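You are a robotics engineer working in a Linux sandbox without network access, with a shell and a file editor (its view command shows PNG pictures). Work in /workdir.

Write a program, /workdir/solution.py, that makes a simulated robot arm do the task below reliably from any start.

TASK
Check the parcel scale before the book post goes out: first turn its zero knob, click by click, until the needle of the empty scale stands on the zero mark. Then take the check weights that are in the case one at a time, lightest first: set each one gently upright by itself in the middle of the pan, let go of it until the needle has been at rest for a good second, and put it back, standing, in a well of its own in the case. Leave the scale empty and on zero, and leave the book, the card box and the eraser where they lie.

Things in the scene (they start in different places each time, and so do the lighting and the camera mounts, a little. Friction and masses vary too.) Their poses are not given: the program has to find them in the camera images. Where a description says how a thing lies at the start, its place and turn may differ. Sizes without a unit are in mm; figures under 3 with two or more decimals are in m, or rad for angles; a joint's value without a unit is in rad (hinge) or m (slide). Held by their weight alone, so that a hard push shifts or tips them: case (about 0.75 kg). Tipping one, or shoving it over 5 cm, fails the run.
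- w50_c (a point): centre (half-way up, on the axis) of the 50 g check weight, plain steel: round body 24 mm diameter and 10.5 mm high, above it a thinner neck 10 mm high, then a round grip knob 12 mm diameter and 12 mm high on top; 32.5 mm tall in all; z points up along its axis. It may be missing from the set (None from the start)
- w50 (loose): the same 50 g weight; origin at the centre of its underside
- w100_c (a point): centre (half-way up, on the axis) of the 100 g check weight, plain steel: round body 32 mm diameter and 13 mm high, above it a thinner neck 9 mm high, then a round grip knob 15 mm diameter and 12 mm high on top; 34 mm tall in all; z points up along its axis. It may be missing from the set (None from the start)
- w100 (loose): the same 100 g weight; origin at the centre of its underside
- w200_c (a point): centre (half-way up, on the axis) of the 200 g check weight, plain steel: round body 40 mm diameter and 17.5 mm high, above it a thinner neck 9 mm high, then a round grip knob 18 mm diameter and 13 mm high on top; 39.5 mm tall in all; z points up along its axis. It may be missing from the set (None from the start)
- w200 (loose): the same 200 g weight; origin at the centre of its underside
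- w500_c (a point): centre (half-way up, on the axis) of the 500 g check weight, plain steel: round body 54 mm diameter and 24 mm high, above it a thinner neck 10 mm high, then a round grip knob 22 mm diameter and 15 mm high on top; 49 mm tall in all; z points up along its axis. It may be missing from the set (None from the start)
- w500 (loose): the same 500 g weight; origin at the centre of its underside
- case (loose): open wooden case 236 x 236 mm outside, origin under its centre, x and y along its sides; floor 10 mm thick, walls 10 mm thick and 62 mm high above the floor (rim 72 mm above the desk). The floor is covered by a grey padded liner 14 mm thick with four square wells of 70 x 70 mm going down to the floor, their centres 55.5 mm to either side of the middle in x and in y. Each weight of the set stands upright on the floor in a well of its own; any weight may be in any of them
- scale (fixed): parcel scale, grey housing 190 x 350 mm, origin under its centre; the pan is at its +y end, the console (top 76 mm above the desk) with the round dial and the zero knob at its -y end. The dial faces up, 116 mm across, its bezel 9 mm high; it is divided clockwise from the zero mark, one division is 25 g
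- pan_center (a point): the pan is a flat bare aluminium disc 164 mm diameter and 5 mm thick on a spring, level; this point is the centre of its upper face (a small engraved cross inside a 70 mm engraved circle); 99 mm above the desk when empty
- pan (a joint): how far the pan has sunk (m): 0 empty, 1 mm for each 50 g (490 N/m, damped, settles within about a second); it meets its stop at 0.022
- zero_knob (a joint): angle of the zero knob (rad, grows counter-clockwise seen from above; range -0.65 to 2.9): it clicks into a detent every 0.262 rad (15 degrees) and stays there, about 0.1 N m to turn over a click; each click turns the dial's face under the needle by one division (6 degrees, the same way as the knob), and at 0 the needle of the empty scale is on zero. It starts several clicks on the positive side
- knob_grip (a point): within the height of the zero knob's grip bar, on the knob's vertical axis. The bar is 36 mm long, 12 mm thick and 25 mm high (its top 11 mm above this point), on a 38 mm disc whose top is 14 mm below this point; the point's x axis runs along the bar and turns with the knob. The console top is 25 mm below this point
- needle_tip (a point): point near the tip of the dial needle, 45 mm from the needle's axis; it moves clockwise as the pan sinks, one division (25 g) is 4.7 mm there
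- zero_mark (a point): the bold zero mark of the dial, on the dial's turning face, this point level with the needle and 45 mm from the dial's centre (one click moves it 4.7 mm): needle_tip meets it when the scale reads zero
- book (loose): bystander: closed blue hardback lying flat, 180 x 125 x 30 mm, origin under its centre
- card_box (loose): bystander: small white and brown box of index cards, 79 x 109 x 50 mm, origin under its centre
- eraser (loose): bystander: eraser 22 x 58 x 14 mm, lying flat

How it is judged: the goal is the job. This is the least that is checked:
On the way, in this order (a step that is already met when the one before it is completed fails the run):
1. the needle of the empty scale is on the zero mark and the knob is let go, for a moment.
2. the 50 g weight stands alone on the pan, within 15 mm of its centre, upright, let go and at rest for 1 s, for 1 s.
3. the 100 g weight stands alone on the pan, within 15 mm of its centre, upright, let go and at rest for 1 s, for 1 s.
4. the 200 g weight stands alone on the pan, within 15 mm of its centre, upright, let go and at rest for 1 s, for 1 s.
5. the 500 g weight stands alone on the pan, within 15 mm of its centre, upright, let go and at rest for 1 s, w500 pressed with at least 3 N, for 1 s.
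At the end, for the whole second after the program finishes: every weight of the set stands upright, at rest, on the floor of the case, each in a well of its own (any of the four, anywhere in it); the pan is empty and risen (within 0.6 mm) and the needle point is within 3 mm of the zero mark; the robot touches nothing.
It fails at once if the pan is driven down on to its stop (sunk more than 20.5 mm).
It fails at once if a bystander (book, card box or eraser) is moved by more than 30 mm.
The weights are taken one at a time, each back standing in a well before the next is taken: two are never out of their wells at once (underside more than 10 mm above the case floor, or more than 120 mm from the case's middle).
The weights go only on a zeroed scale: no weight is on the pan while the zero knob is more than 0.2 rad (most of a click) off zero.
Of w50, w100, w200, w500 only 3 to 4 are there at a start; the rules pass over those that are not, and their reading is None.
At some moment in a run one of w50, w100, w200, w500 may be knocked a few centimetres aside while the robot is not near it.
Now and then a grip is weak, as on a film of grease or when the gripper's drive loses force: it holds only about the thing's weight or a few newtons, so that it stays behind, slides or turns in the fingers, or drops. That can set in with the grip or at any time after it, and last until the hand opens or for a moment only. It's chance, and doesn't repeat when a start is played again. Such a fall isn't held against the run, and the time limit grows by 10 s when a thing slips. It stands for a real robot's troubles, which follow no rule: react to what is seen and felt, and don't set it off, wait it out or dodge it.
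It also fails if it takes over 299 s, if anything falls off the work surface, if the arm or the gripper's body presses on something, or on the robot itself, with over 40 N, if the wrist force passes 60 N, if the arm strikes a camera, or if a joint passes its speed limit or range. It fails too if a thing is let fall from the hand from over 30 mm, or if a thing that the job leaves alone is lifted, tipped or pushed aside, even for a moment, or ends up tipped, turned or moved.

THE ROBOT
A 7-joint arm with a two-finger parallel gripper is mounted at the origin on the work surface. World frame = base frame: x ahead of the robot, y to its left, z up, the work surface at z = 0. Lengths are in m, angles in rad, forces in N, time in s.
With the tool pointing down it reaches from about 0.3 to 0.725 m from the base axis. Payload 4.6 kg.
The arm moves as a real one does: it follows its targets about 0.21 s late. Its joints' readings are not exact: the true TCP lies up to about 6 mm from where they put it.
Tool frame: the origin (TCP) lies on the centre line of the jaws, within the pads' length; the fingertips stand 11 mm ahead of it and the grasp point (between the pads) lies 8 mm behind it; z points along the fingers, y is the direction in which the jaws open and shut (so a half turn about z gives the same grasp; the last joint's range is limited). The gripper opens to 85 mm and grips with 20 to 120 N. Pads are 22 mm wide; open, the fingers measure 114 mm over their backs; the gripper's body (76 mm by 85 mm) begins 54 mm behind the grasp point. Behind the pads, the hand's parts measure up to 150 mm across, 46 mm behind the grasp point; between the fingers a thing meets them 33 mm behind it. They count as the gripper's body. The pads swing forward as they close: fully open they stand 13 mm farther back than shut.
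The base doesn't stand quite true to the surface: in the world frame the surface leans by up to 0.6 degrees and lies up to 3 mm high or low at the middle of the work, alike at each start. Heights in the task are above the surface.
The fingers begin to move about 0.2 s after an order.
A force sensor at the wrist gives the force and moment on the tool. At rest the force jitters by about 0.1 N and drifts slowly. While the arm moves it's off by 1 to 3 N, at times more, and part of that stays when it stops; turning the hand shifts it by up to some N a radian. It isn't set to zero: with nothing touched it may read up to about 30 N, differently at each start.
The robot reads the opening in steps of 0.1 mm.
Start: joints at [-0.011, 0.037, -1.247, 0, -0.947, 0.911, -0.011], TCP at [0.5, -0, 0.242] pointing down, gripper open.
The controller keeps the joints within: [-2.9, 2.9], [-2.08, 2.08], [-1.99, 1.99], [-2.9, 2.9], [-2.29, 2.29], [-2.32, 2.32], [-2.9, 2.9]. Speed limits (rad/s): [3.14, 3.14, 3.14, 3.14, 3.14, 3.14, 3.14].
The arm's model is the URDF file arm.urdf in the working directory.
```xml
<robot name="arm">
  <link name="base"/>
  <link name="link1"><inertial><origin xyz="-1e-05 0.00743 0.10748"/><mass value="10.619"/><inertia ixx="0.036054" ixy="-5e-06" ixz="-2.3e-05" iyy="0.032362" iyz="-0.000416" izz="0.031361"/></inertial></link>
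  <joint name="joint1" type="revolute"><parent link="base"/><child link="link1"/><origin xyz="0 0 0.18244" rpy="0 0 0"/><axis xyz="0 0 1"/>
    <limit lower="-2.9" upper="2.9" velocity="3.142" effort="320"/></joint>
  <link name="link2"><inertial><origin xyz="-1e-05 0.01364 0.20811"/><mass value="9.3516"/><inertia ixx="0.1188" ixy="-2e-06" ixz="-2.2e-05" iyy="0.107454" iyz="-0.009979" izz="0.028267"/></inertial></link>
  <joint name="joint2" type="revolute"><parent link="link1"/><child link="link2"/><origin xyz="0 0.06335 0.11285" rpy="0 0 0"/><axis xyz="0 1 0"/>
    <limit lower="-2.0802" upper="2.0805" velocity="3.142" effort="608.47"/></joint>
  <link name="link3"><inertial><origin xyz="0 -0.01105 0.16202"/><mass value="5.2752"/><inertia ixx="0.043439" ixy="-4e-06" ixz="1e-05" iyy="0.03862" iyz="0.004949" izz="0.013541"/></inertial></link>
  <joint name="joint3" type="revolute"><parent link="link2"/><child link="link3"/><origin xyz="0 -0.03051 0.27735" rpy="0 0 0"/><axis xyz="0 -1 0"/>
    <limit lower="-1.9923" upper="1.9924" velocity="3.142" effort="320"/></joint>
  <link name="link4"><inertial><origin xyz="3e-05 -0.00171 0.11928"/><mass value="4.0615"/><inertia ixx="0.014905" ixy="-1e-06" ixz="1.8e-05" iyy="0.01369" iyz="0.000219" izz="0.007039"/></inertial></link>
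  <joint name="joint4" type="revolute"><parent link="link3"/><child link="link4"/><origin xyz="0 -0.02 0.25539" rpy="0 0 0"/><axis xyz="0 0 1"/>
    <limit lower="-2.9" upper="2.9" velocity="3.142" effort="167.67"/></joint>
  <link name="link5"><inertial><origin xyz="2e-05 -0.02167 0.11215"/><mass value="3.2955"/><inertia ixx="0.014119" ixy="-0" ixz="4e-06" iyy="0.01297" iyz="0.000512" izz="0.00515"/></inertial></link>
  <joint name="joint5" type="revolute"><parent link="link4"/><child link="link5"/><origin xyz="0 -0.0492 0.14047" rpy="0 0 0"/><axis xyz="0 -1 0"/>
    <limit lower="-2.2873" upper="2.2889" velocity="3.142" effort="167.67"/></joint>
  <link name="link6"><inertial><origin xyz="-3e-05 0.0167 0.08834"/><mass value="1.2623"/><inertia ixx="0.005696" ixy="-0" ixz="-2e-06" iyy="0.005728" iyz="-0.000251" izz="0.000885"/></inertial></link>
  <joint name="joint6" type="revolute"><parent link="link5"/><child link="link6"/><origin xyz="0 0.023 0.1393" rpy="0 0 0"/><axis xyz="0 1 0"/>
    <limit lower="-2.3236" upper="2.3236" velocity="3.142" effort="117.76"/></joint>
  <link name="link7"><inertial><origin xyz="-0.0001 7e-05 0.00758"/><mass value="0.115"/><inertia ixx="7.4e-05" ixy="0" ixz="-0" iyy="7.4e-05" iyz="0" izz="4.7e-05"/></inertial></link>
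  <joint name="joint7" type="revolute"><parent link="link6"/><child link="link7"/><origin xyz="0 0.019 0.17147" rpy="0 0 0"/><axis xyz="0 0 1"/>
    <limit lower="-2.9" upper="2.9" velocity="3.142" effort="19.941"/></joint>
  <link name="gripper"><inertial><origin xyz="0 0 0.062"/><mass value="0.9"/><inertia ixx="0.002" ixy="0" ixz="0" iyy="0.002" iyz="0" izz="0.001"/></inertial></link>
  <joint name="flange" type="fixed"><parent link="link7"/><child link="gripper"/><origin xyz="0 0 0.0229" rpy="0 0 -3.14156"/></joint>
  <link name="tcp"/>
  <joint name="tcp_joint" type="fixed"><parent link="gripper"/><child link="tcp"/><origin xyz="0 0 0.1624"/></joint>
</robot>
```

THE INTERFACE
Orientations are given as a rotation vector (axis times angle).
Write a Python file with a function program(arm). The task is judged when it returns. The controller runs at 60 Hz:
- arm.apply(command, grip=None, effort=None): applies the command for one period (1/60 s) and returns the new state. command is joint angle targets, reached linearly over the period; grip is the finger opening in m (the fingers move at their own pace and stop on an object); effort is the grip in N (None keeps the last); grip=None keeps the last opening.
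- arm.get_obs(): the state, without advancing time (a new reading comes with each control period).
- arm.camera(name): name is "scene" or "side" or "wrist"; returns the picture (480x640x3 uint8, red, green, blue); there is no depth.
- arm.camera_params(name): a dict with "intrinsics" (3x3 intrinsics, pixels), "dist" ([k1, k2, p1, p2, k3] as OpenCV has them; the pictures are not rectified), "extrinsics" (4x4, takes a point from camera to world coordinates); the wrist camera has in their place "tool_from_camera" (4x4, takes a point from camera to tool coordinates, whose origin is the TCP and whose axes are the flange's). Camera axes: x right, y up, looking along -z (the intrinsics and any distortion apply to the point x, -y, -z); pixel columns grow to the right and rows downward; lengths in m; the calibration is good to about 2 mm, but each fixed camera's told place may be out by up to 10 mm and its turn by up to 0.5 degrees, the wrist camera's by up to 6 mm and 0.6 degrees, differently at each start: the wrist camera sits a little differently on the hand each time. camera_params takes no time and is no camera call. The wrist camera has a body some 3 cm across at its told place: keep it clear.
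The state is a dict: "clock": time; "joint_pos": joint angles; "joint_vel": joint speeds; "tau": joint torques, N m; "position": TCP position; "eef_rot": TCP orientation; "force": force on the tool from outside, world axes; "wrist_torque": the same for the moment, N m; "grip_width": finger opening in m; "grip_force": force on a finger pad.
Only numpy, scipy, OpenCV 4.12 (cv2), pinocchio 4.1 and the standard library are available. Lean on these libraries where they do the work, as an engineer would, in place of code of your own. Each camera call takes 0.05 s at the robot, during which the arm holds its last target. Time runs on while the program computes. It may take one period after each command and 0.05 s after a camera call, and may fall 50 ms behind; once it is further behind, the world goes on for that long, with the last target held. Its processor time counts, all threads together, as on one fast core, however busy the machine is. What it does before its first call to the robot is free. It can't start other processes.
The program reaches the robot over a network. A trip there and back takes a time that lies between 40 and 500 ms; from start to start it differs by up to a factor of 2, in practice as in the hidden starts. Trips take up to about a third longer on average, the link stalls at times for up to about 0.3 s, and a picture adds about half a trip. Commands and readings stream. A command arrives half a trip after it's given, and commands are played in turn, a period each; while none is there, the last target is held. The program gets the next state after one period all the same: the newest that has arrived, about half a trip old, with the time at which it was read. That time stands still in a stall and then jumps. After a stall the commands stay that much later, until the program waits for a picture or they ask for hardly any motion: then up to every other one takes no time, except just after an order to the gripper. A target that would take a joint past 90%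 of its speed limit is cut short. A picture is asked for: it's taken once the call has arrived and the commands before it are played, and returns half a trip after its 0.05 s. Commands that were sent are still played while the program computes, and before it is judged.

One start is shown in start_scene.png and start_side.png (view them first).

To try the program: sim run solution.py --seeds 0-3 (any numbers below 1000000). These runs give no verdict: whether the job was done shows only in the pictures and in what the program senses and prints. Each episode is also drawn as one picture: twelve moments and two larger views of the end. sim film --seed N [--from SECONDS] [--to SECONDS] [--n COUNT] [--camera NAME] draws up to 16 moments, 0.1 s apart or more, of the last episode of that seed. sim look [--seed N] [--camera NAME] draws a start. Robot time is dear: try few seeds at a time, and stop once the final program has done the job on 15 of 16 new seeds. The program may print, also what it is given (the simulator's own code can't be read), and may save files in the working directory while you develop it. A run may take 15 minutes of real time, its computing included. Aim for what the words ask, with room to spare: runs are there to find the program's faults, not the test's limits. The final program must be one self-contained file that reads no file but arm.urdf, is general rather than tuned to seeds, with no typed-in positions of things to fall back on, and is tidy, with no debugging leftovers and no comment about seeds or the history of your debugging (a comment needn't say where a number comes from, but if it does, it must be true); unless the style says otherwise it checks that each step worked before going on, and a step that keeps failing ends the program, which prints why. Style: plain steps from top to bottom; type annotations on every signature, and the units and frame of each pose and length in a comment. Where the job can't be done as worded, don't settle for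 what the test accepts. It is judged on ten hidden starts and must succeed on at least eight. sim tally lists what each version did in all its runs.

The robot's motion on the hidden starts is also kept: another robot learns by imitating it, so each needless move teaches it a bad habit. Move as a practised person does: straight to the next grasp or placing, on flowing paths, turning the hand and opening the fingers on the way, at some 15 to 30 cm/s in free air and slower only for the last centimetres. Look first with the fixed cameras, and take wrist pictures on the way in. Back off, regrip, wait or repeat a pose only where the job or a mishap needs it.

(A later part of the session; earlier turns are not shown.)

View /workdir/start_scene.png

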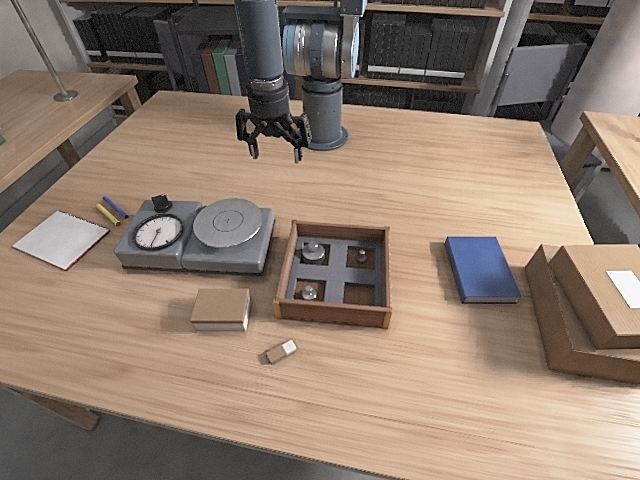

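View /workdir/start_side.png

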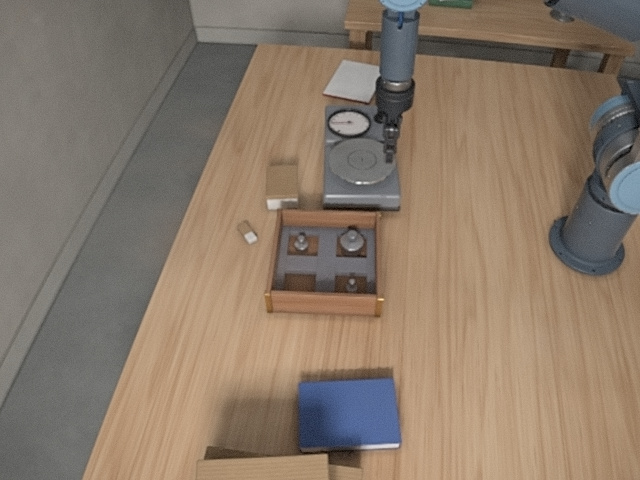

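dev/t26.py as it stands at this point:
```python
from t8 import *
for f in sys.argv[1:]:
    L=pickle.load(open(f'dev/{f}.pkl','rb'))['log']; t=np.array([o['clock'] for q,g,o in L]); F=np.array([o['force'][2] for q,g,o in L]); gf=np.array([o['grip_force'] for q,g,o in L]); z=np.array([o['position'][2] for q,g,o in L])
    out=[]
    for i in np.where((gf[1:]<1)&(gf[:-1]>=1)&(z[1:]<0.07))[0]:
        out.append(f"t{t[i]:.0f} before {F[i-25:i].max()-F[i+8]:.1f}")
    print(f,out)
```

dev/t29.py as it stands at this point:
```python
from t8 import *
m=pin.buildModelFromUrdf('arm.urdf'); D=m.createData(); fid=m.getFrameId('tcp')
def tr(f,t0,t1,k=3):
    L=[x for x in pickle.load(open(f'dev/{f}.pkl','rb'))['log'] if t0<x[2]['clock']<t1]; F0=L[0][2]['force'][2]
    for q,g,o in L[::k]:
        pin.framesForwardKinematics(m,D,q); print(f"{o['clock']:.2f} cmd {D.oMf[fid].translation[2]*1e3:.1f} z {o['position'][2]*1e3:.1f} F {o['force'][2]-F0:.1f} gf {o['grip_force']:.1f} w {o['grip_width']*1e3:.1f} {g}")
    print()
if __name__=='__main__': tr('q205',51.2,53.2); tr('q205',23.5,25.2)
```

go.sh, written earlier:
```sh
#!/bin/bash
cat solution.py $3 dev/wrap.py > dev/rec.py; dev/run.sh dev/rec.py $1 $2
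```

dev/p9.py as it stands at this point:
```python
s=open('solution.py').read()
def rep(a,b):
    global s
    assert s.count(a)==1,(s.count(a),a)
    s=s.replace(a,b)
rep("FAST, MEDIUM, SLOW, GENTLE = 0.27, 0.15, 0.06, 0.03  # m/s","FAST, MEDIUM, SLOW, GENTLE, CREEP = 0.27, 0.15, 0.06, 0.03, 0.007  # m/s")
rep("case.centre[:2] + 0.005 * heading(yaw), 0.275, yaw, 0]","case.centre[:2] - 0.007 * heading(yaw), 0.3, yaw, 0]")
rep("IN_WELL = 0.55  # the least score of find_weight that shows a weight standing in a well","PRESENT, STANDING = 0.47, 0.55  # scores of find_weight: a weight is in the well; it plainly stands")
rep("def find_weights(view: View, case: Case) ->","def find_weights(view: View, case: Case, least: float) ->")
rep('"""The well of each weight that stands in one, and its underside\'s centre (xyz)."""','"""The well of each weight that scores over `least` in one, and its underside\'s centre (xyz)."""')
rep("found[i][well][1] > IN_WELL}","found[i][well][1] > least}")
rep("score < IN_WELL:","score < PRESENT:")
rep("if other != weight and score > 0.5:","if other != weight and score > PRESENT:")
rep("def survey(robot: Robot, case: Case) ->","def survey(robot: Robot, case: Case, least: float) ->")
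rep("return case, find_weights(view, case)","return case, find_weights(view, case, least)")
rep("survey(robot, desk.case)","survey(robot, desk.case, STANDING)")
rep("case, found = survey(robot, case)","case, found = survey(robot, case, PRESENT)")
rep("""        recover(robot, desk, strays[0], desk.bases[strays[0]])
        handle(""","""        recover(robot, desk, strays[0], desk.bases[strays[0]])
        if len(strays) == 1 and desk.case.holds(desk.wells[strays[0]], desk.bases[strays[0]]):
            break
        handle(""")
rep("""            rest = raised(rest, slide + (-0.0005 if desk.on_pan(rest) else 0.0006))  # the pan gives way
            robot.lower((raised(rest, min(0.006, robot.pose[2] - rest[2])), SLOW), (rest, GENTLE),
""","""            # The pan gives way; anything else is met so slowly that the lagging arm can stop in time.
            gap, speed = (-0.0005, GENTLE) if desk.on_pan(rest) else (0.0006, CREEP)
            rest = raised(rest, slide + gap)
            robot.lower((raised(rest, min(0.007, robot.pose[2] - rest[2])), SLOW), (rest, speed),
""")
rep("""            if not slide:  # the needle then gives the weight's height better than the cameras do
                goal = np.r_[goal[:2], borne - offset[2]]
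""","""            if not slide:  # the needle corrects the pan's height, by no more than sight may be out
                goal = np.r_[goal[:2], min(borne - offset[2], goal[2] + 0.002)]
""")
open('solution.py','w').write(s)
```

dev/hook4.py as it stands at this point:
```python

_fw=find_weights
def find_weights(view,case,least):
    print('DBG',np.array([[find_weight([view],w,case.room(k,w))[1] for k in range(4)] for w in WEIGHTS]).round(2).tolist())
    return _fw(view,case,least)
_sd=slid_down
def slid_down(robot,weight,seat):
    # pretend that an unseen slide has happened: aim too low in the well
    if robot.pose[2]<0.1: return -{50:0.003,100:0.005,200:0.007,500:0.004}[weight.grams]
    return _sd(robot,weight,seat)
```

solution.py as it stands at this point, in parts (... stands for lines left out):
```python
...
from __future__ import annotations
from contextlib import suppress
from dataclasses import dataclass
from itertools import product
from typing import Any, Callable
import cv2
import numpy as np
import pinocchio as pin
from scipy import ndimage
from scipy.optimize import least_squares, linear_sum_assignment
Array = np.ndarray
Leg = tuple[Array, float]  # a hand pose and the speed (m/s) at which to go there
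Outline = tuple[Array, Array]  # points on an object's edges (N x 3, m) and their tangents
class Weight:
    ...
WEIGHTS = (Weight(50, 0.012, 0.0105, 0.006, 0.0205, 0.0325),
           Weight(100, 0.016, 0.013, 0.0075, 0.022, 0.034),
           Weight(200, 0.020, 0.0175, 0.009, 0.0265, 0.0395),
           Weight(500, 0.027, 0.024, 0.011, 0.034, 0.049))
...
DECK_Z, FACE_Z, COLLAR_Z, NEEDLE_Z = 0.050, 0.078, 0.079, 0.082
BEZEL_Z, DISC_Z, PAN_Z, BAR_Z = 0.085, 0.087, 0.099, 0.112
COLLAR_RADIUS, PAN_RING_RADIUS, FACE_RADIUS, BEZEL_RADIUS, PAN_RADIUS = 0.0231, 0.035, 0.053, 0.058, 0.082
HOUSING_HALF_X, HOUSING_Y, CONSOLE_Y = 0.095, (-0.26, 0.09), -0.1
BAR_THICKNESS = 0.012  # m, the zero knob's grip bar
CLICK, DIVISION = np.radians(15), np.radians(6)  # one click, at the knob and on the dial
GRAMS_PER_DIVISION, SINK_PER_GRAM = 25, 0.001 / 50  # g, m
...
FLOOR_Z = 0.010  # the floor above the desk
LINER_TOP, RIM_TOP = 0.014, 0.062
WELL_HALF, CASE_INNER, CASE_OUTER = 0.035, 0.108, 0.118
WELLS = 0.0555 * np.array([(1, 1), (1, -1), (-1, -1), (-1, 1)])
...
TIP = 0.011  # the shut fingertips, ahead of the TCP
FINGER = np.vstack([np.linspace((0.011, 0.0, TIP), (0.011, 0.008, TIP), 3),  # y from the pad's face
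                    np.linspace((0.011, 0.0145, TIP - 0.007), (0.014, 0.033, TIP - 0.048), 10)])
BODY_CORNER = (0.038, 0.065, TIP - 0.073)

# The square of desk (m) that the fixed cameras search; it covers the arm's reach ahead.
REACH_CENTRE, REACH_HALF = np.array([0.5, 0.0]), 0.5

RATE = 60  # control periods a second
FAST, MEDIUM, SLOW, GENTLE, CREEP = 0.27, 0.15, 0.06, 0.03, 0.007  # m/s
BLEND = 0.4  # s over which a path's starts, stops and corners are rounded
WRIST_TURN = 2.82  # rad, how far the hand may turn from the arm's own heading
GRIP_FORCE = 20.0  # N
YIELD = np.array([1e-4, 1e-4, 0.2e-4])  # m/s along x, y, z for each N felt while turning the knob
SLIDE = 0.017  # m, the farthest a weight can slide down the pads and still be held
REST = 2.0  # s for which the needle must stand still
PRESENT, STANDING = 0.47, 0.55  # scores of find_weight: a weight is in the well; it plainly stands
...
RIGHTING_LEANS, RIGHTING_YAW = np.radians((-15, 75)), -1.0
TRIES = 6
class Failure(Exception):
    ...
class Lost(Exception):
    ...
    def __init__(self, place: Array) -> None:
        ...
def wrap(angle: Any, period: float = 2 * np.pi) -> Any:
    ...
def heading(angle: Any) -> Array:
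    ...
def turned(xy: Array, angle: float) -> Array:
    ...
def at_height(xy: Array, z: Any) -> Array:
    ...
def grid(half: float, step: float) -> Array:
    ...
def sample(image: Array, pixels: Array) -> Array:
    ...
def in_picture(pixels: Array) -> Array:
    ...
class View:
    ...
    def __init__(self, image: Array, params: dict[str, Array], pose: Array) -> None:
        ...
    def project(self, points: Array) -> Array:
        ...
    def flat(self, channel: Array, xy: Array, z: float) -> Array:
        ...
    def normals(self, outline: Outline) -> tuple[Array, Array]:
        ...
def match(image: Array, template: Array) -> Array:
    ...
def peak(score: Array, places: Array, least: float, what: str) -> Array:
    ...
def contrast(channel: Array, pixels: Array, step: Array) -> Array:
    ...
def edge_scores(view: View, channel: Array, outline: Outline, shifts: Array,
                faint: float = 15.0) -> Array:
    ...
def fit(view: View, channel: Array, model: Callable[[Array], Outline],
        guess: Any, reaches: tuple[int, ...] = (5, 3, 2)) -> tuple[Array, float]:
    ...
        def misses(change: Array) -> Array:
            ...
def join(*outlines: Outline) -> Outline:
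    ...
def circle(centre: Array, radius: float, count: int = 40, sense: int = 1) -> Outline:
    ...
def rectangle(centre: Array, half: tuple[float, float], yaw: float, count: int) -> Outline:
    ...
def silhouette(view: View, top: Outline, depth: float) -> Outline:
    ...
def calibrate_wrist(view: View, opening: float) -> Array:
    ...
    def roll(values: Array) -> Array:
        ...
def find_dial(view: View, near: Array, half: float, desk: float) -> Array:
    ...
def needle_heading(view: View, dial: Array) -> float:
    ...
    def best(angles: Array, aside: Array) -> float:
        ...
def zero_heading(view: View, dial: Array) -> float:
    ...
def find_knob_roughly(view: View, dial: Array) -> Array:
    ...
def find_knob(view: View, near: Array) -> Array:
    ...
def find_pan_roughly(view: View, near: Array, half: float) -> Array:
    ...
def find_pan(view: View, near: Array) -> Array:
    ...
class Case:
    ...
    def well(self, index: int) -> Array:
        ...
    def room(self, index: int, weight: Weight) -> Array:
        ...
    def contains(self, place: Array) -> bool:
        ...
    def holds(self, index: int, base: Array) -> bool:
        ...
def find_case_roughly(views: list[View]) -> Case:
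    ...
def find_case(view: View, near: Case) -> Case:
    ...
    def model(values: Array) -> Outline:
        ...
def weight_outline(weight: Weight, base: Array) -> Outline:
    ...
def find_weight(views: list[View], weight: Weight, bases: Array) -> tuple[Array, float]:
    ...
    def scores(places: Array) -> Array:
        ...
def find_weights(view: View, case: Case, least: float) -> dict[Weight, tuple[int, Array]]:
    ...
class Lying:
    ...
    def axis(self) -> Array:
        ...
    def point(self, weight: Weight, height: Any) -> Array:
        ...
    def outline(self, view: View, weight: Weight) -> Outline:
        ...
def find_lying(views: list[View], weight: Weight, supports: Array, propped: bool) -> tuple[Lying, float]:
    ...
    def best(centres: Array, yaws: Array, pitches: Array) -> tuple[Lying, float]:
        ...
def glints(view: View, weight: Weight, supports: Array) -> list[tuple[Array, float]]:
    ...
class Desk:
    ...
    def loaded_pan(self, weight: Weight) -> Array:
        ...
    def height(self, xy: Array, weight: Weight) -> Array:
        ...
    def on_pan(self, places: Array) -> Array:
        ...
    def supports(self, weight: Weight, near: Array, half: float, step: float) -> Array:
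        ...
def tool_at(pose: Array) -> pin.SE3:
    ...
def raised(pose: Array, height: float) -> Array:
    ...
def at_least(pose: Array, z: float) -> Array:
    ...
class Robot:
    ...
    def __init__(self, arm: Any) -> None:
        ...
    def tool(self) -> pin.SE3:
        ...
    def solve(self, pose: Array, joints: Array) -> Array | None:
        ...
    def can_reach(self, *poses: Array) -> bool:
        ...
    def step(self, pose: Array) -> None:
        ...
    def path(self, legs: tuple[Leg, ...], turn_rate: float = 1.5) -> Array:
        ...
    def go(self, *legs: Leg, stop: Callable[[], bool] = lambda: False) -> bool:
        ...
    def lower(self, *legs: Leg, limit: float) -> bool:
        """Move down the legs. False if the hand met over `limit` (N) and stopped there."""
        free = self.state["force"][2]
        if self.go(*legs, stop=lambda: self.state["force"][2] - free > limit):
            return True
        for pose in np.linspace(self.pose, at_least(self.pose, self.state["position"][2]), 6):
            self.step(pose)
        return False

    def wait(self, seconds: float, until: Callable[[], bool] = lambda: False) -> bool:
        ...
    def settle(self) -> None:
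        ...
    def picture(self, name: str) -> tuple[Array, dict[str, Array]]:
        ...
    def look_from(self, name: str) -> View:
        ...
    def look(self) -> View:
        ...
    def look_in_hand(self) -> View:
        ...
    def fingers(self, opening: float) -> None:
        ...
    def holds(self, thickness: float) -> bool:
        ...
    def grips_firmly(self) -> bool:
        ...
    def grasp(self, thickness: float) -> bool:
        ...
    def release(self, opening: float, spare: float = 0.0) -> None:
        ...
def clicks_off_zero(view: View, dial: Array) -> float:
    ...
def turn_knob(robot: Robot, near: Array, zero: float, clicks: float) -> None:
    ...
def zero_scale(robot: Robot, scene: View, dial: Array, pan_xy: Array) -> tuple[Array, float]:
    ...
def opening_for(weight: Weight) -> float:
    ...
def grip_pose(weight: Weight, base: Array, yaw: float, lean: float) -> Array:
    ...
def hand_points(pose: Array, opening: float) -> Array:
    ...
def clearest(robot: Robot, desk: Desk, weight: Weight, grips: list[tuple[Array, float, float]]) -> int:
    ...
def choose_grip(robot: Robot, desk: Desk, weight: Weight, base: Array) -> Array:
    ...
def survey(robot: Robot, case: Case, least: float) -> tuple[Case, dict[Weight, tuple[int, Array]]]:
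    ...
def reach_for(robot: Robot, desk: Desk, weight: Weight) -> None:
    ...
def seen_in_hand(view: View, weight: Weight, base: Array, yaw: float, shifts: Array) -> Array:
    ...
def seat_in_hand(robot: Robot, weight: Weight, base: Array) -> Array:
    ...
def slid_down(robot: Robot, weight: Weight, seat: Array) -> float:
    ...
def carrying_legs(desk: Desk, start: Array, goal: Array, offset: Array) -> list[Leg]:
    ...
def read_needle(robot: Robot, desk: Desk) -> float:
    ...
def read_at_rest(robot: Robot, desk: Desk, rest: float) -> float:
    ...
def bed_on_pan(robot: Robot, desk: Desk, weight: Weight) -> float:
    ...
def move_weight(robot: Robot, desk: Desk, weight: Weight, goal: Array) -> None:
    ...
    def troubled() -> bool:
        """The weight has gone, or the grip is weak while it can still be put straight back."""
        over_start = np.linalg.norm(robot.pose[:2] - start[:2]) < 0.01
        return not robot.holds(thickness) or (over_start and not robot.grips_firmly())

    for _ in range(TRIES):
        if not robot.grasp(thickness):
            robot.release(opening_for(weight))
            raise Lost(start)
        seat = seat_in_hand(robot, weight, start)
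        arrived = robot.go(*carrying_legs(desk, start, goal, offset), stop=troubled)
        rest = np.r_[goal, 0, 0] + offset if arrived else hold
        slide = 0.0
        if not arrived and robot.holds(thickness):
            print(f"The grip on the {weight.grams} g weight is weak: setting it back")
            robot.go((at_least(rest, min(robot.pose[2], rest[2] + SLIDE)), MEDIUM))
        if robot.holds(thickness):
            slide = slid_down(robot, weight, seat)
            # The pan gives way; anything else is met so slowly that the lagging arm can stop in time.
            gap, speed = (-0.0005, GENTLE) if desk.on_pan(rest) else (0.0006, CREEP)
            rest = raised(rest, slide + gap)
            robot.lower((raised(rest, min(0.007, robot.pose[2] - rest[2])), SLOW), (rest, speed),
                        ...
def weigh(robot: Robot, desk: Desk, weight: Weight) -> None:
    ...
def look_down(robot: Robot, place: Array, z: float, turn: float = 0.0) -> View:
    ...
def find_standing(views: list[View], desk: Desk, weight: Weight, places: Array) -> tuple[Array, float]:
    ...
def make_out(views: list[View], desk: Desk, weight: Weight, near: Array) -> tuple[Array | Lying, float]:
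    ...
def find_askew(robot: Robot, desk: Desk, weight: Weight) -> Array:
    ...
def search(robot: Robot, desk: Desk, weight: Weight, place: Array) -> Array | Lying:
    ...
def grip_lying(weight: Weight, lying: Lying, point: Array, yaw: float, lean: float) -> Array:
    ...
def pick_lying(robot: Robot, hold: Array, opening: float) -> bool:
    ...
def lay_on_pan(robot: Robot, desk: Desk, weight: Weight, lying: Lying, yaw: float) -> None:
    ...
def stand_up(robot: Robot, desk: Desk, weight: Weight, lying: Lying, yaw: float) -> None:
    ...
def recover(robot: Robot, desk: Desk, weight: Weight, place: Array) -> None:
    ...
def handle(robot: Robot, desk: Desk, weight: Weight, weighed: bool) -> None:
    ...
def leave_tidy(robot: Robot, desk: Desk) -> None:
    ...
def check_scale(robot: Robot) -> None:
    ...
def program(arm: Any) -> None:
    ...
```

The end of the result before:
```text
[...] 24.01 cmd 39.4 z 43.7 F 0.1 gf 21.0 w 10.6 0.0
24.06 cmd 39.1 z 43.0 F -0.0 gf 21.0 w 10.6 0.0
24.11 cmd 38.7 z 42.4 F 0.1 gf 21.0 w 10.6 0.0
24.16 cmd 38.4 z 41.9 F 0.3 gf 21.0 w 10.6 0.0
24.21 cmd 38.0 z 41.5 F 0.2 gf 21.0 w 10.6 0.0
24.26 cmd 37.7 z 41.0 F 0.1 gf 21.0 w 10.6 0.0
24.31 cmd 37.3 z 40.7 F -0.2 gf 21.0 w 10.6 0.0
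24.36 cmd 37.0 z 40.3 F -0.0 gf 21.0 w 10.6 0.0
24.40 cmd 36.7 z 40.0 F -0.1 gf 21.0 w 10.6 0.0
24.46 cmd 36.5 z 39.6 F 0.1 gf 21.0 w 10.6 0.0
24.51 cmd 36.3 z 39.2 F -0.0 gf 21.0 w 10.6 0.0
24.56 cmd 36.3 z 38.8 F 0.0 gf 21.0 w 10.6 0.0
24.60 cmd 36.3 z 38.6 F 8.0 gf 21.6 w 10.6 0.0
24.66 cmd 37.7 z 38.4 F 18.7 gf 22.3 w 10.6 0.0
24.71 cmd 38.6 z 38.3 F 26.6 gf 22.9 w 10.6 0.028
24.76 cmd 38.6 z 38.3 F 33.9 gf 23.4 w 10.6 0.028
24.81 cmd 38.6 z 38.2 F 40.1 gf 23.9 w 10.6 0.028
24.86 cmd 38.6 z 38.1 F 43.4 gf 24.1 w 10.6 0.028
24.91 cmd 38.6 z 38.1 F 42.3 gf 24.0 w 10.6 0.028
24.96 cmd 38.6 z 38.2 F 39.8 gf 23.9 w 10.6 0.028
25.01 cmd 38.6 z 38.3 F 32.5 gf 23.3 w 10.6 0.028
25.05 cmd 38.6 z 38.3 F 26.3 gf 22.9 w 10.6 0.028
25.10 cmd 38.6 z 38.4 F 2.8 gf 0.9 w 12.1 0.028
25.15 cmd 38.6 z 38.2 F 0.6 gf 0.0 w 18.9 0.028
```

```bash
cd /workdir && cat > dev/p10.py <<'EOF'
s=open('solution.py').read()
def rep(a,b):
    global s
    assert s.count(a)==1,(s.count(a),a)
    s=s.replace(a,b)
rep("0.03, 0.007  # m/s","0.03, 0.005  # m/s")
rep("(0.0006, CREEP)","(0.001, CREEP)")
rep("min(0.007, robot.pose[2] - rest[2])","min(0.006, robot.pose[2] - rest[2])")
rep("""        for pose in np.linspace(self.pose, at_least(self.pose, self.state["position"][2]), 6):
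            self.step(pose)
""","""        touch = at_least(self.pose, self.state["position"][2])
        brake = raised(touch, 0.004)  # a target briefly set higher stops the lagging arm sooner
        for pose in (*np.linspace(self.pose, brake, 5)[1:], *np.linspace(brake, touch, 10)):
            self.step(pose)
""")
open('solution.py','w').write(s)
EOF
python3 dev/p10.py; sed -i '/^_fw/,/return _fw/d; s/{50:0.003,100:0.005,200:0.007,500:0.004}/{50:0.0035,100:0.005,200:0.006,500:0.004}/' dev/hook4.py; dev/go.sh 205 r dev/hook4.py; python3 dev/t26.py r205; python3 - <<'EOF'
import sys; sys.path.insert(0,'dev')
from t29 import *
L=pickle.load(open('dev/r205.pkl','rb'))['log']; t=np.array([o['clock'] for q,g,o in L]); F=np.array([o['force'][2] for q,g,o in L]); i=np.where(t>15,F,-99).argmax(); tr('r205',t[i]-0.7,t[i]+0.8)
EOF
```

```text
seed 205: ran (57.18 s, 0.97 s of it while the program computed)
  peaks (forces smoothed over 0.04 s; joint_speed as a share of its limit): {'wrist_N': 39.19, 'joint_speed': 0.49}
  printed:
    Turning the zero knob by 5.0 clicks
    The 50 g weight reads about 44 g
    The 100 g weight reads about 93 g
    The 200 g weight reads about 199 g
    Done: the scale is empty and on zero, and the weights are back in the case
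seed 205 drawn, picture: /workdir/pics/film_106_205.png
1 run
r205 ['t25 before 40.3', 't39 before 31.3', 't53 before 32.5']
23.78 cmd 37.9 z 40.2 F 0.0 gf 21.1 w 10.6 0.0
23.83 cmd 37.7 z 40.0 F 0.2 gf 21.1 w 10.6 0.0
23.88 cmd 37.4 z 39.7 F 0.1 gf 21.1 w 10.6 0.0
23.93 cmd 37.2 z 39.5 F 0.1 gf 21.1 w 10.6 0.0
23.98 cmd 36.9 z 39.2 F 0.2 gf 21.1 w 10.6 0.0
24.02 cmd 36.7 z 39.0 F 0.2 gf 21.1 w 10.6 0.0
24.07 cmd 36.4 z 38.7 F 0.1 gf 21.1 w 10.6 0.0
24.12 cmd 36.3 z 38.5 F 3.2 gf 21.4 w 10.6 0.0
24.18 cmd 39.3 z 38.4 F 12.2 gf 21.9 w 10.6 0.0
24.23 cmd 42.5 z 38.3 F 17.8 gf 22.4 w 10.6 0.0
24.28 cmd 41.1 z 38.2 F 23.5 gf 22.8 w 10.6 0.0
24.33 cmd 39.8 z 38.2 F 29.3 gf 23.2 w 10.6 0.0
24.38 cmd 38.5 z 38.1 F 35.1 gf 23.6 w 10.6 0.0
24.43 cmd 38.5 z 38.0 F 39.8 gf 24.0 w 10.6 0.028
24.48 cmd 38.5 z 38.0 F 40.0 gf 24.0 w 10.6 0.028
24.53 cmd 38.5 z 38.2 F 22.3 gf 22.6 w 10.6 0.028
24.58 cmd 38.5 z 38.6 F -0.0 gf 21.1 w 10.6 0.028
24.63 cmd 38.5 z 38.8 F 0.3 gf 21.1 w 10.6 0.028
24.68 cmd 38.5 z 38.9 F 0.3 gf 21.1 w 10.6 0.028
24.73 cmd 38.5 z 38.9 F 0.3 gf 21.1 w 10.6 0.028
24.78 cmd 38.5 z 38.9 F 0.1 gf 21.1 w 10.6 0.028
24.83 cmd 38.5 z 38.9 F 0.5 gf 0.9 w 12.0 0.028
24.88 cmd 38.5 z 38.8 F 0.8 gf 0.0 w 18.9 0.028
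24.93 cmd 38.5 z 38.8 F 0.7 gf 0.0 w 26.4 0.031
24.98 cmd 38.8 z 38.7 F 0.5 gf 0.0 w 28.0 0.031
25.03 cmd 40.4 z 38.7 F 0.7 gf 0.0 w 28.0 0.031
25.08 cmd 44.5 z 38.6 F 0.6 gf 0.0 w 28.0 0.031
25.13 cmd 51.8 z 38.6 F 0.7 gf 0.0 w 28.0 0.031
25.18 cmd 61.3 z 38.5 F 0.8 gf 0.0 w 28.0 0.031
25.23 cmd 71.1 z 38.5 F 0.7 gf 0.0 w 28.0 0.031
```

```bash
cd /workdir && grep -n "DBG\|seed\|IN_WELL" solution.py; awk 'length>110{print FNR": "length}' solution.py; cp solution.py dev/v6.py; md5sum solution.py; sim run solution.py --seeds 300-303 | grep -v "reads about"
```

```bash
cd /workdir && sim run solution.py --seeds 304-307
```

```text
65d17c96c9cafa861cbc0605a7353c23  solution.py
seed 300: ran (78.52 s, 0.85 s of it while the program computed)
  peaks (forces smoothed over 0.04 s; joint_speed as a share of its limit): {'wrist_N': 20.32, 'joint_speed': 0.6}
  printed:
    Turning the zero knob by 8.0 clicks
    Done: the scale is empty and on zero, and the weights are back in the case
seed 301: ran (60.99 s, 0.82 s of it while the program computed)
  peaks (forces smoothed over 0.04 s; joint_speed as a share of its limit): {'wrist_N': 13.71, 'joint_speed': 0.6}
  printed:
    Turning the zero knob by 7.0 clicks
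    Done: the scale is empty and on zero, and the weights are back in the case
seed 302: ran (72.78 s, 0.88 s of it while the program computed)
  peaks (forces smoothed over 0.04 s; joint_speed as a share of its limit): {'wrist_N': 23.17, 'joint_speed': 0.45}
  printed:
    Turning the zero knob by 4.0 clicks
    Done: the scale is empty and on zero, and the weights are back in the case
seed 303: ran (76.82 s, 0.88 s of it while the program computed)
  peaks (forces smoothed over 0.04 s; joint_speed as a share of its limit): {'wrist_N': 20.38, 'joint_speed': 0.58}
  printed:
    Turning the zero knob by 6.0 clicks
    The grip on the 50 g weight is weak: setting it back
    Done: the scale is empty and on zero, and the weights are back in the case
seed 300 drawn, picture: /workdir/pics/film_110_300.png
seed 301 drawn, picture: /workdir/pics/film_110_301.png
seed 302 drawn, picture: /workdir/pics/film_110_302.png
seed 303 drawn, picture: /workdir/pics/film_110_303.png
4 run
```

```text
seed 304: ran (67.98 s, 1.02 s of it while the program computed)
  peaks (forces smoothed over 0.04 s; joint_speed as a share of its limit): {'wrist_N': 20.87, 'joint_speed': 0.62}
  printed:
    Turning the zero knob by 6.0 clicks
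    The 100 g weight reads about 94 g
    The grip on the 200 g weight is weak: setting it back
    The grip on the 200 g weight is weak: setting it back
    The 200 g weight has gone astray: searching for it
    The 200 g weight reads about 197 g
    The 500 g weight reads about 499 g
    Done: the scale is empty and on zero, and the weights are back in the case
seed 305: ran (66.63 s, 0.88 s of it while the program computed)
  peaks (forces smoothed over 0.04 s; joint_speed as a share of its limit): {'wrist_N': 21.09, 'joint_speed': 0.54}
  printed:
    Turning the zero knob by 5.0 clicks
    The 50 g weight reads about 44 g
    The grip on the 100 g weight is weak: setting it back
    The 100 g weight reads about 94 g
    The 500 g weight reads about 497 g
    The 500 g weight has gone astray: searching for it
    Done: the scale is empty and on zero, and the weights are back in the case
seed 306: ran (73.04 s, 0.88 s of it while the program computed)
  peaks (forces smoothed over 0.04 s; joint_speed as a share of its limit): {'wrist_N': 20.89, 'joint_speed': 0.61}
  printed:
    Turning the zero knob by 6.0 clicks
    The 50 g weight reads about 45 g
    The 100 g weight reads about 97 g
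    The 200 g weight reads about 197 g
    The 500 g weight reads about 500 g
    Done: the scale is empty and on zero, and the weights are back in the case
seed 307: ran (61.38 s, 0.8 s of it while the program computed)
  peaks (forces smoothed over 0.04 s; joint_speed as a share of its limit): {'wrist_N': 21.24, 'joint_speed': 0.62}
  printed:
    Turning the zero knob by 7.0 clicks
    The 50 g weight reads about 44 g
    The 100 g weight reads about 93 g
    The 500 g weight reads about 500 g
    Done: the scale is empty and on zero, and the weights are back in the case
seed 304 drawn, picture: /workdir/pics/film_114_304.png
seed 305 drawn, picture: /workdir/pics/film_114_305.png
seed 306 drawn, picture: /workdir/pics/film_114_306.png
seed 307 drawn, picture: /workdir/pics/film_114_307.png
4 run
```

```bash
cd /workdir && sim run solution.py --seeds 308-311
```

```bash
cd /workdir && sim run solution.py --seeds 312-315
```

```text
seed 308: ran (75.64 s, 0.88 s of it while the program computed)
  peaks (forces smoothed over 0.04 s; joint_speed as a share of its limit): {'wrist_N': 20.63, 'joint_speed': 0.53}
  printed:
    Turning the zero knob by 5.0 clicks
    The 50 g weight reads about 48 g
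    The 100 g weight reads about 94 g
    The 200 g weight reads about 198 g
    The 500 g weight reads about 499 g
    Done: the scale is empty and on zero, and the weights are back in the case
seed 309: ran (62.82 s, 0.88 s of it while the program computed)
  peaks (forces smoothed over 0.04 s; joint_speed as a share of its limit): {'wrist_N': 20.62, 'joint_speed': 0.47}
  printed:
    Turning the zero knob by 4.0 clicks
    The 100 g weight reads about 97 g
    The 200 g weight reads about 202 g
    The 200 g weight has gone astray: searching for it
    The 500 g weight reads about 500 g
    Done: the scale is empty and on zero, and the weights are back in the case
seed 310: ran (73.0 s, 0.84 s of it while the program computed)
  peaks (forces smoothed over 0.04 s; joint_speed as a share of its limit): {'wrist_N': 21.16, 'joint_speed': 0.63}
  printed:
    Turning the zero knob by 6.0 clicks
    The 50 g weight reads about 43 g
    The 100 g weight reads about 94 g
    The 200 g weight reads about 200 g
    The 500 g weight reads about 501 g
    Done: the scale is empty and on zero, and the weights are back in the case
seed 311: ran (82.32 s, 1.11 s of it while the program computed)
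  peaks (forces smoothed over 0.04 s; joint_speed as a share of its limit): {'wrist_N': 19.25, 'joint_speed': 0.53}
  printed:
    Turning the zero knob by 5.0 clicks
    The 50 g weight reads about 47 g
    The 100 g weight reads about 94 g
    The 200 g weight has gone astray: searching for it
    The 200 g weight reads about 197 g
    The 500 g weight reads about 500 g
    Done: the scale is empty and on zero, and the weights are back in the case
seed 308 drawn, picture: /workdir/pics/film_118_308.png
seed 309 drawn, picture: /workdir/pics/film_118_309.png
seed 310 drawn, picture: /workdir/pics/film_118_310.png
seed 311 drawn, picture: /workdir/pics/film_118_311.png
4 run
```

```text
seed 312: ran (76.56 s, 0.85 s of it while the program computed)
  peaks (forces smoothed over 0.04 s; joint_speed as a share of its limit): {'wrist_N': 22.42, 'joint_speed': 0.63}
  printed:
    Turning the zero knob by 7.0 clicks
    The 50 g weight reads about 49 g
    The 100 g weight reads about 97 g
    The 200 g weight reads about 202 g
    The 500 g weight reads about 502 g
    Done: the scale is empty and on zero, and the weights are back in the case
seed 313: ran (61.66 s, 0.78 s of it while the program computed)
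  peaks (forces smoothed over 0.04 s; joint_speed as a share of its limit): {'wrist_N': 20.38, 'joint_speed': 0.59}
  printed:
    Turning the zero knob by 6.0 clicks
    The 50 g weight reads about 49 g
    The 100 g weight reads about 99 g
    The 500 g weight reads about 505 g
    Done: the scale is empty and on zero, and the weights are back in the case
seed 314: ran (58.28 s, 0.66 s of it while the program computed)
  peaks (forces smoothed over 0.04 s; joint_speed as a share of its limit): {'wrist_N': 20.52, 'joint_speed': 0.61}
  printed:
    Turning the zero knob by 6.0 clicks
    The 100 g weight reads about 96 g
    The 200 g weight reads about 194 g
    The 500 g weight reads about 500 g
    Done: the scale is empty and on zero, and the weights are back in the case
seed 315: ran (72.66 s, 0.82 s of it while the program computed)
  peaks (forces smoothed over 0.04 s; joint_speed as a share of its limit): {'wrist_N': 26.16, 'joint_speed': 0.58}
  printed:
    Turning the zero knob by 8.0 clicks
    The 50 g weight reads about 47 g
    The 100 g weight reads about 97 g
    The 200 g weight reads about 197 g
    The 500 g weight reads about 502 g
    Done: the scale is empty and on zero, and the weights are back in the case
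seed 312 drawn, picture: /workdir/pics/film_122_312.png
seed 313 drawn, picture: /workdir/pics/film_122_313.png
seed 314 drawn, picture: /workdir/pics/film_122_314.png
seed 315 drawn, picture: /workdir/pics/film_122_315.png
4 run
```

```bash
cd /workdir && python3 - <<'EOF'
import cv2,glob,numpy as np
ims=[]
for s in range(300,316):
    im=cv2.imread(glob.glob(f'pics/film_*_{s}.png')[0]); a=cv2.resize(im[675:1020,60:540],(313,225),interpolation=cv2.INTER_AREA)
    row=np.hstack([a,im[0:225,0:300][50:190,20:280].repeat(1,0).copy() if 0 else np.vstack([cv2.resize(im[60:180,30:270],(224,112)),cv2.resize(im[510:630,930:1170],(224,113))])])
    cv2.putText(row,str(s),(4,18),0,0.6,(0,0,255),2); ims.append(row)
cv2.imwrite('dev/a.png',np.vstack([np.hstack(ims[i:i+4]) for i in range(0,16,4)]))
EOF
sim film --seed 311 --from 41 --to 56 --n 16 --camera wrist; sim film --seed 309 --from 36 --to 46 --n 12 --camera wrist; sim tally; md5sum solution.py
```

View /workdir/dev/a.png

```text
picture: /workdir/pics/part_3_311.png
picture: /workdir/pics/part_4_309.png
versions 1-15: 67 runs
version 16, dev/rec.py: 1 runs, on seeds 27; peak wrist force 21 N, highest fall 77 mm, largest shift of a thing to be left alone 0 mm
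version 17, dev/rec.py: 6 runs, on seeds 31-36; peak wrist force 21 N, highest fall 95 mm, largest shift of a thing to be left alone 0 mm
version 18, dev/rec.py: 4 runs, on seeds 37-40; peak wrist force 22 N, highest fall 1 mm, largest shift of a thing to be left alone 0 mm
version 19, solution.py: 8 runs, on seeds 100-107; peak wrist force 24 N, highest fall 10 mm, largest shift of a thing to be left alone 0 mm
version 20, dev/rec.py: 2 runs, on seeds 103,106; peak wrist force 27 N, highest fall 1 mm, largest shift of a thing to be left alone 0 mm
version 21, dev/rec.py: 3 runs, on seeds 41-42,106; peak wrist force 22 N, highest fall 0 mm, largest shift of a thing to be left alone 0 mm
version 22, dev/rec.py: 3 runs, on seeds 41,43-44; peak wrist force 22 N, highest fall 0 mm, largest shift of a thing to be left alone 0 mm
version 23, solution.py: 8 runs, on seeds 200-207; peak wrist force 49 N, highest fall 0 mm, largest shift of a thing to be left alone 0 mm
version 24, dev/rec.py: 1 runs, on seeds 204; peak wrist force 22 N, highest fall 0 mm, largest shift of a thing to be left alone 0 mm
version 25, dev/rec.py: 2 runs, on seeds 204-205; peak wrist force 47 N, highest fall 0 mm, largest shift of a thing to be left alone 0 mm
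version 26, dev/rec.py: 1 runs, on seeds 205; peak wrist force 39 N, highest fall 0 mm, largest shift of a thing to be left alone 0 mm
version 27, solution.py as it stands: 16 runs, on seeds 300-315; peak wrist force 26 N, highest fall 2 mm, largest shift of a thing to be left alone 0 mm
65d17c96c9cafa861cbc0605a7353c23  solution.py
```

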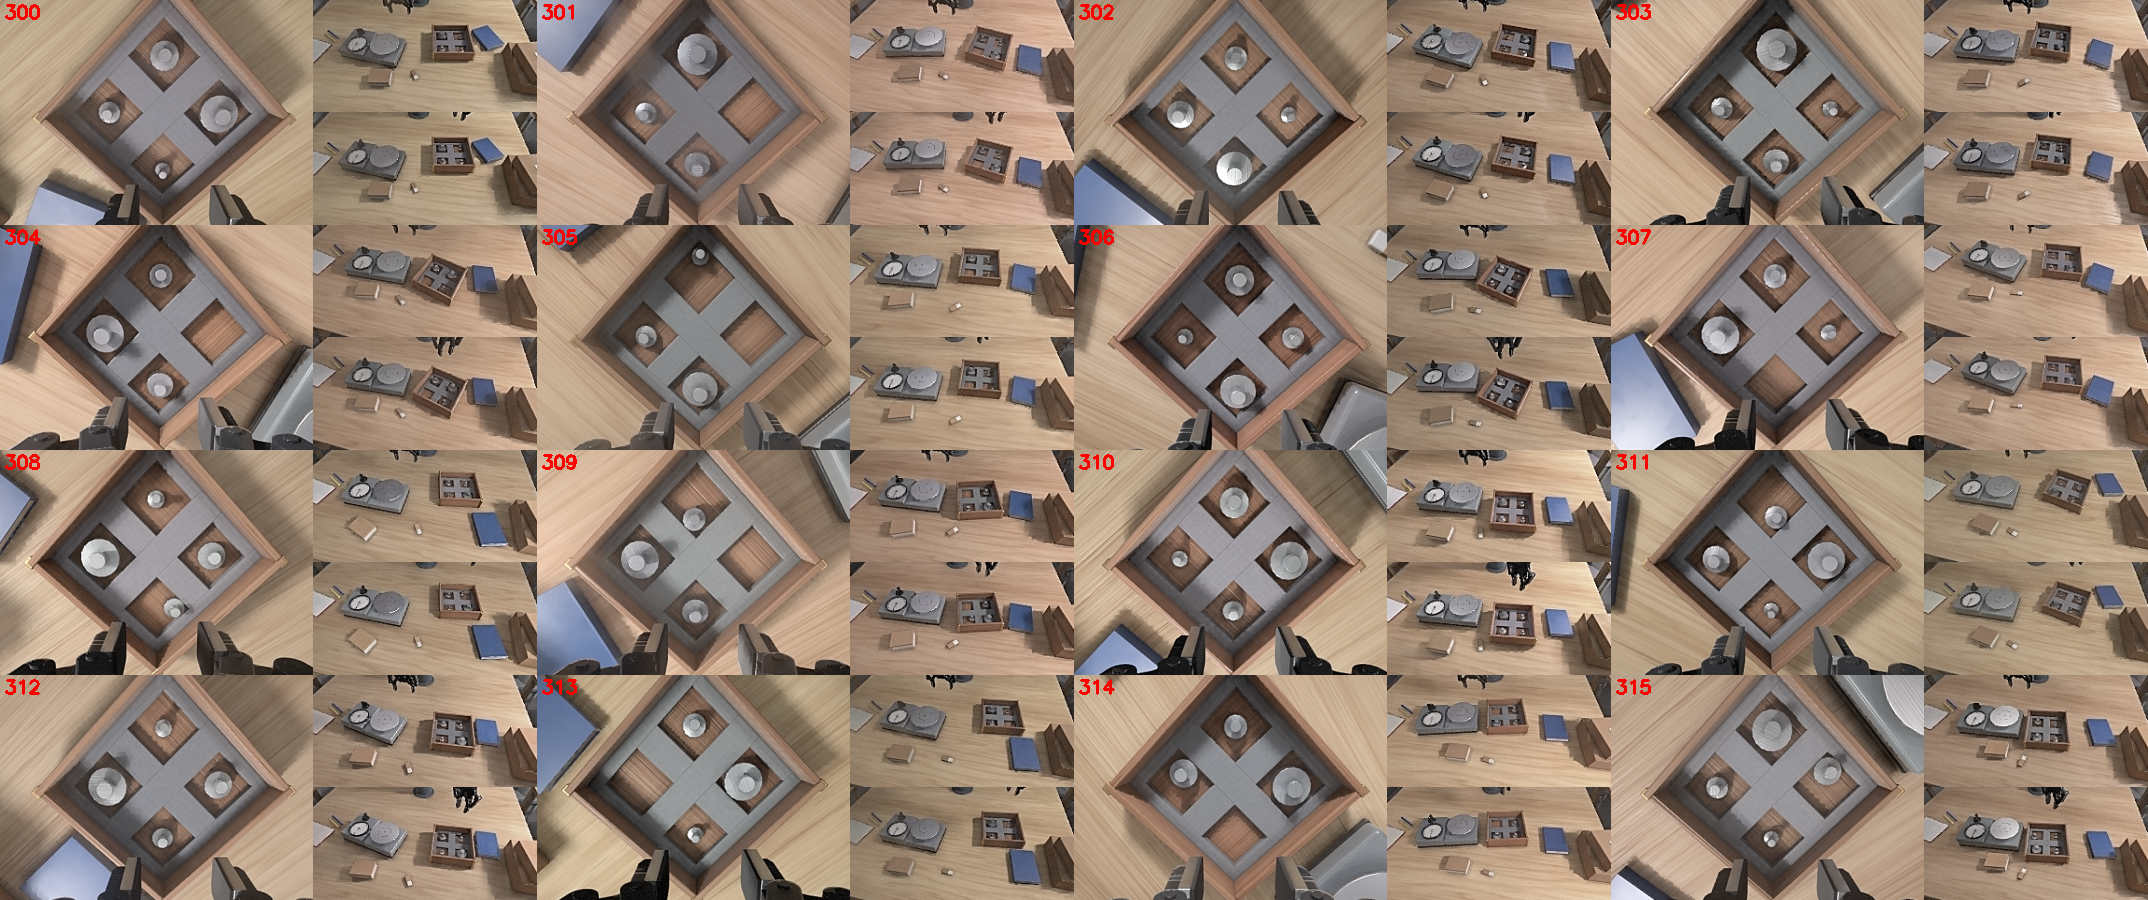

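View /workdir/pics/part_3_311.png

```bash
cd /workdir && sed -n '/^def reach_for/,/^def seen_in_hand/p;/^# -*- the job/,$p' solution.py | head -120; grep -n "open(\|pickle" solution.py; ls
```

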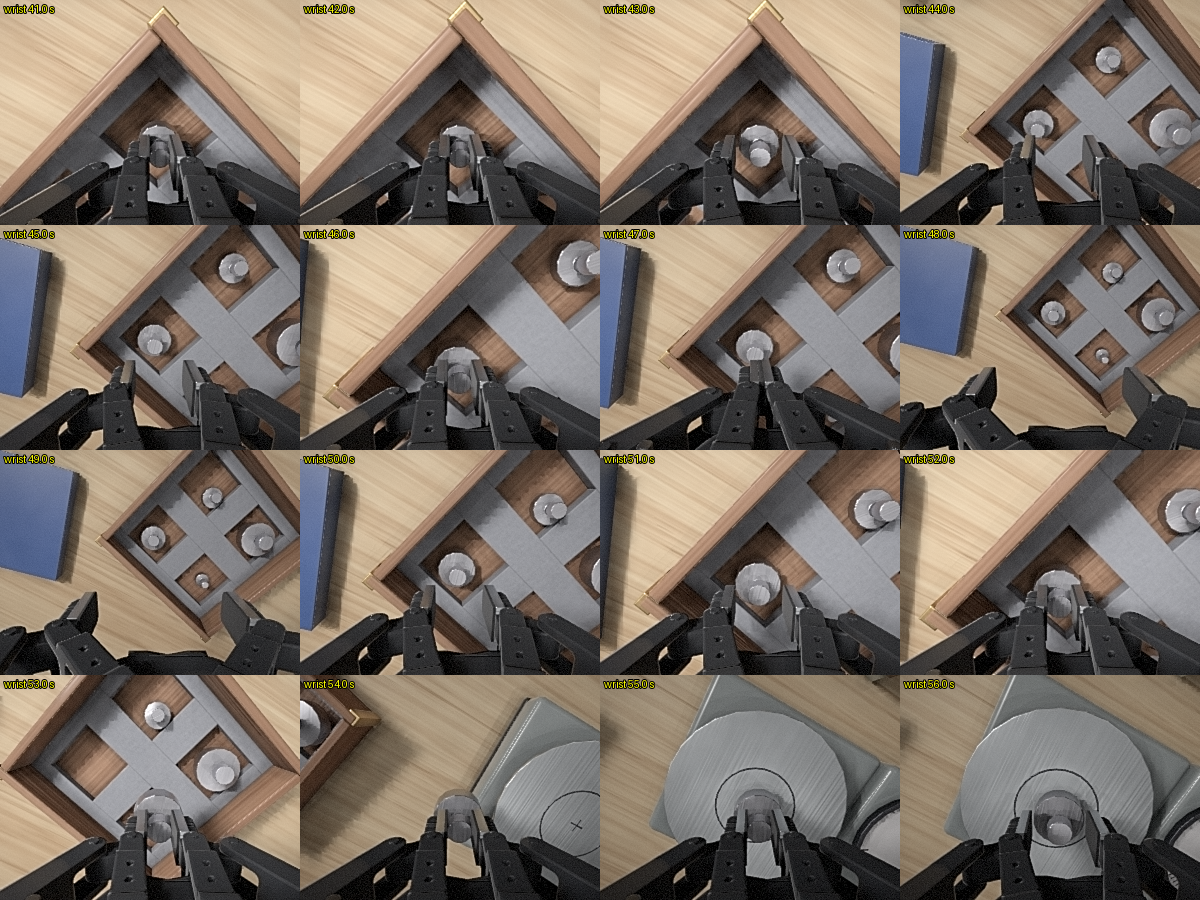

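```text
def reach_for(robot: Robot, desk: Desk, weight: Weight) -> None:
    """Bring the open fingers round the weight's knob, looking afresh on the way down."""
    base, well = desk.bases[weight], desk.wells[weight]
    in_well = desk.case.holds(well, base)
    hover = np.r_[base[:2], base[2] + 0.1, choose_grip(robot, desk, weight, base)[3], 0]
    robot.fingers(opening_for(weight))
    if in_well:
        robot.go((at_least(robot.pose, 0.08), FAST), (hover, FAST))
    else:
        robot.go((at_least(robot.pose, 0.17), FAST), (at_least(hover, 0.15), FAST))
    view = robot.look()
    if in_well:
        with suppress(Failure):  # too little of the case may be in sight; it then stays as surveyed
            desk.case = find_case(view, desk.case)
    base, score = find_weight([view], weight, desk.case.room(well, weight) if in_well else base[None])
    if in_well and score < PRESENT:
        raise Lost(base)
    desk.bases[weight] = base
    hold = choose_grip(robot, desk, weight, base)
    if not robot.lower((raised(hold, 0.055), FAST), (raised(hold, 0.015), MEDIUM), (hold, SLOW), limit=6):
        raise Lost(base)


def seen_in_hand(view: View, weight: Weight, base: Array, yaw: float, shifts: Array) -> Array:
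# ---------------------------------------------------------------- the job

def handle(robot: Robot, desk: Desk, weight: Weight, weighed: bool) -> None:
    """Weigh the weight unless that is done, and stand it in its well, wherever it gets to."""
    for _ in range(TRIES):
        try:
            reach_for(robot, desk, weight)
            if not weighed:
                weigh(robot, desk, weight)
                weighed = True
            move_weight(robot, desk, weight, desk.case.well(desk.wells[weight]))
            return
        except Lost as lost:
            recover(robot, desk, weight, lost.place)
            if weighed and desk.case.holds(desk.wells[weight], desk.bases[weight]):
                return
    raise Failure(f"the {weight.grams} g weight keeps getting away")


def leave_tidy(robot: Robot, desk: Desk) -> None:
    """Check from above that each weight stands in its well, and that the scale is back on zero."""
    for _ in range(TRIES):
        desk.case, found = survey(robot, desk.case, STANDING)
        if found.keys() - desk.wells.keys():
            raise Failure("the case holds a weight that was overlooked")
        desk.bases.update({weight: base for weight, (_, base) in found.items()})
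        strays = [weight for weight in desk.wells if weight not in found]
        if not strays:
            break
        recover(robot, desk, strays[0], desk.bases[strays[0]])
        if len(strays) == 1 and desk.case.holds(desk.wells[strays[0]], desk.bases[strays[0]]):
            break
        handle(robot, desk, strays[0], weighed=True)
    else:
        raise Failure("not every weight stands in a well")
    grams = read_at_rest(robot, desk, 0.0)
    if abs(grams) > GRAMS_PER_DIVISION:
        raise Failure(f"the scale reads {grams:.0f} g at the end")


def check_scale(robot: Robot) -> None:
    """The whole job; a step that fails for good raises Failure."""
    # 1. Find the scale and the case with the fixed cameras.
    scene = robot.look_from("scene")
    dial = find_dial(scene, REACH_CENTRE, REACH_HALF, 0.0)
    pan_xy = find_pan_roughly(scene, dial[:2], 0.2)
    case = find_case_roughly([scene, robot.look_from("side")])

    # 2. Zero the scale.
    pan, scale_yaw = zero_scale(robot, scene, dial, pan_xy)

    # 3. See which weights there are.
    case, found = survey(robot, case, PRESENT)
    if len(found) < 3:
        raise Failure(f"only {len(found)} weights can be seen in the case")
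    desk = Desk(dial, pan, scale_yaw, case, {weight: well for weight, (well, _) in found.items()},
                {weight: base for weight, (_, base) in found.items()})

    # 4. Weigh each, lightest first, and put it back.
    for weight in sorted(found, key=lambda weight: weight.grams):
        handle(robot, desk, weight, weighed=False)

    # 5. Draw back and check the result.
    leave_tidy(robot, desk)


def program(arm: Any) -> None:
    try:
        check_scale(Robot(arm))
        print("Done: the scale is empty and on zero, and the weights are back in the case")
    except Failure as failure:
        print(f"Stopped: {failure}")
arm.urdf
dev
pics
solution.py
start_scene.png
start_side.png
```

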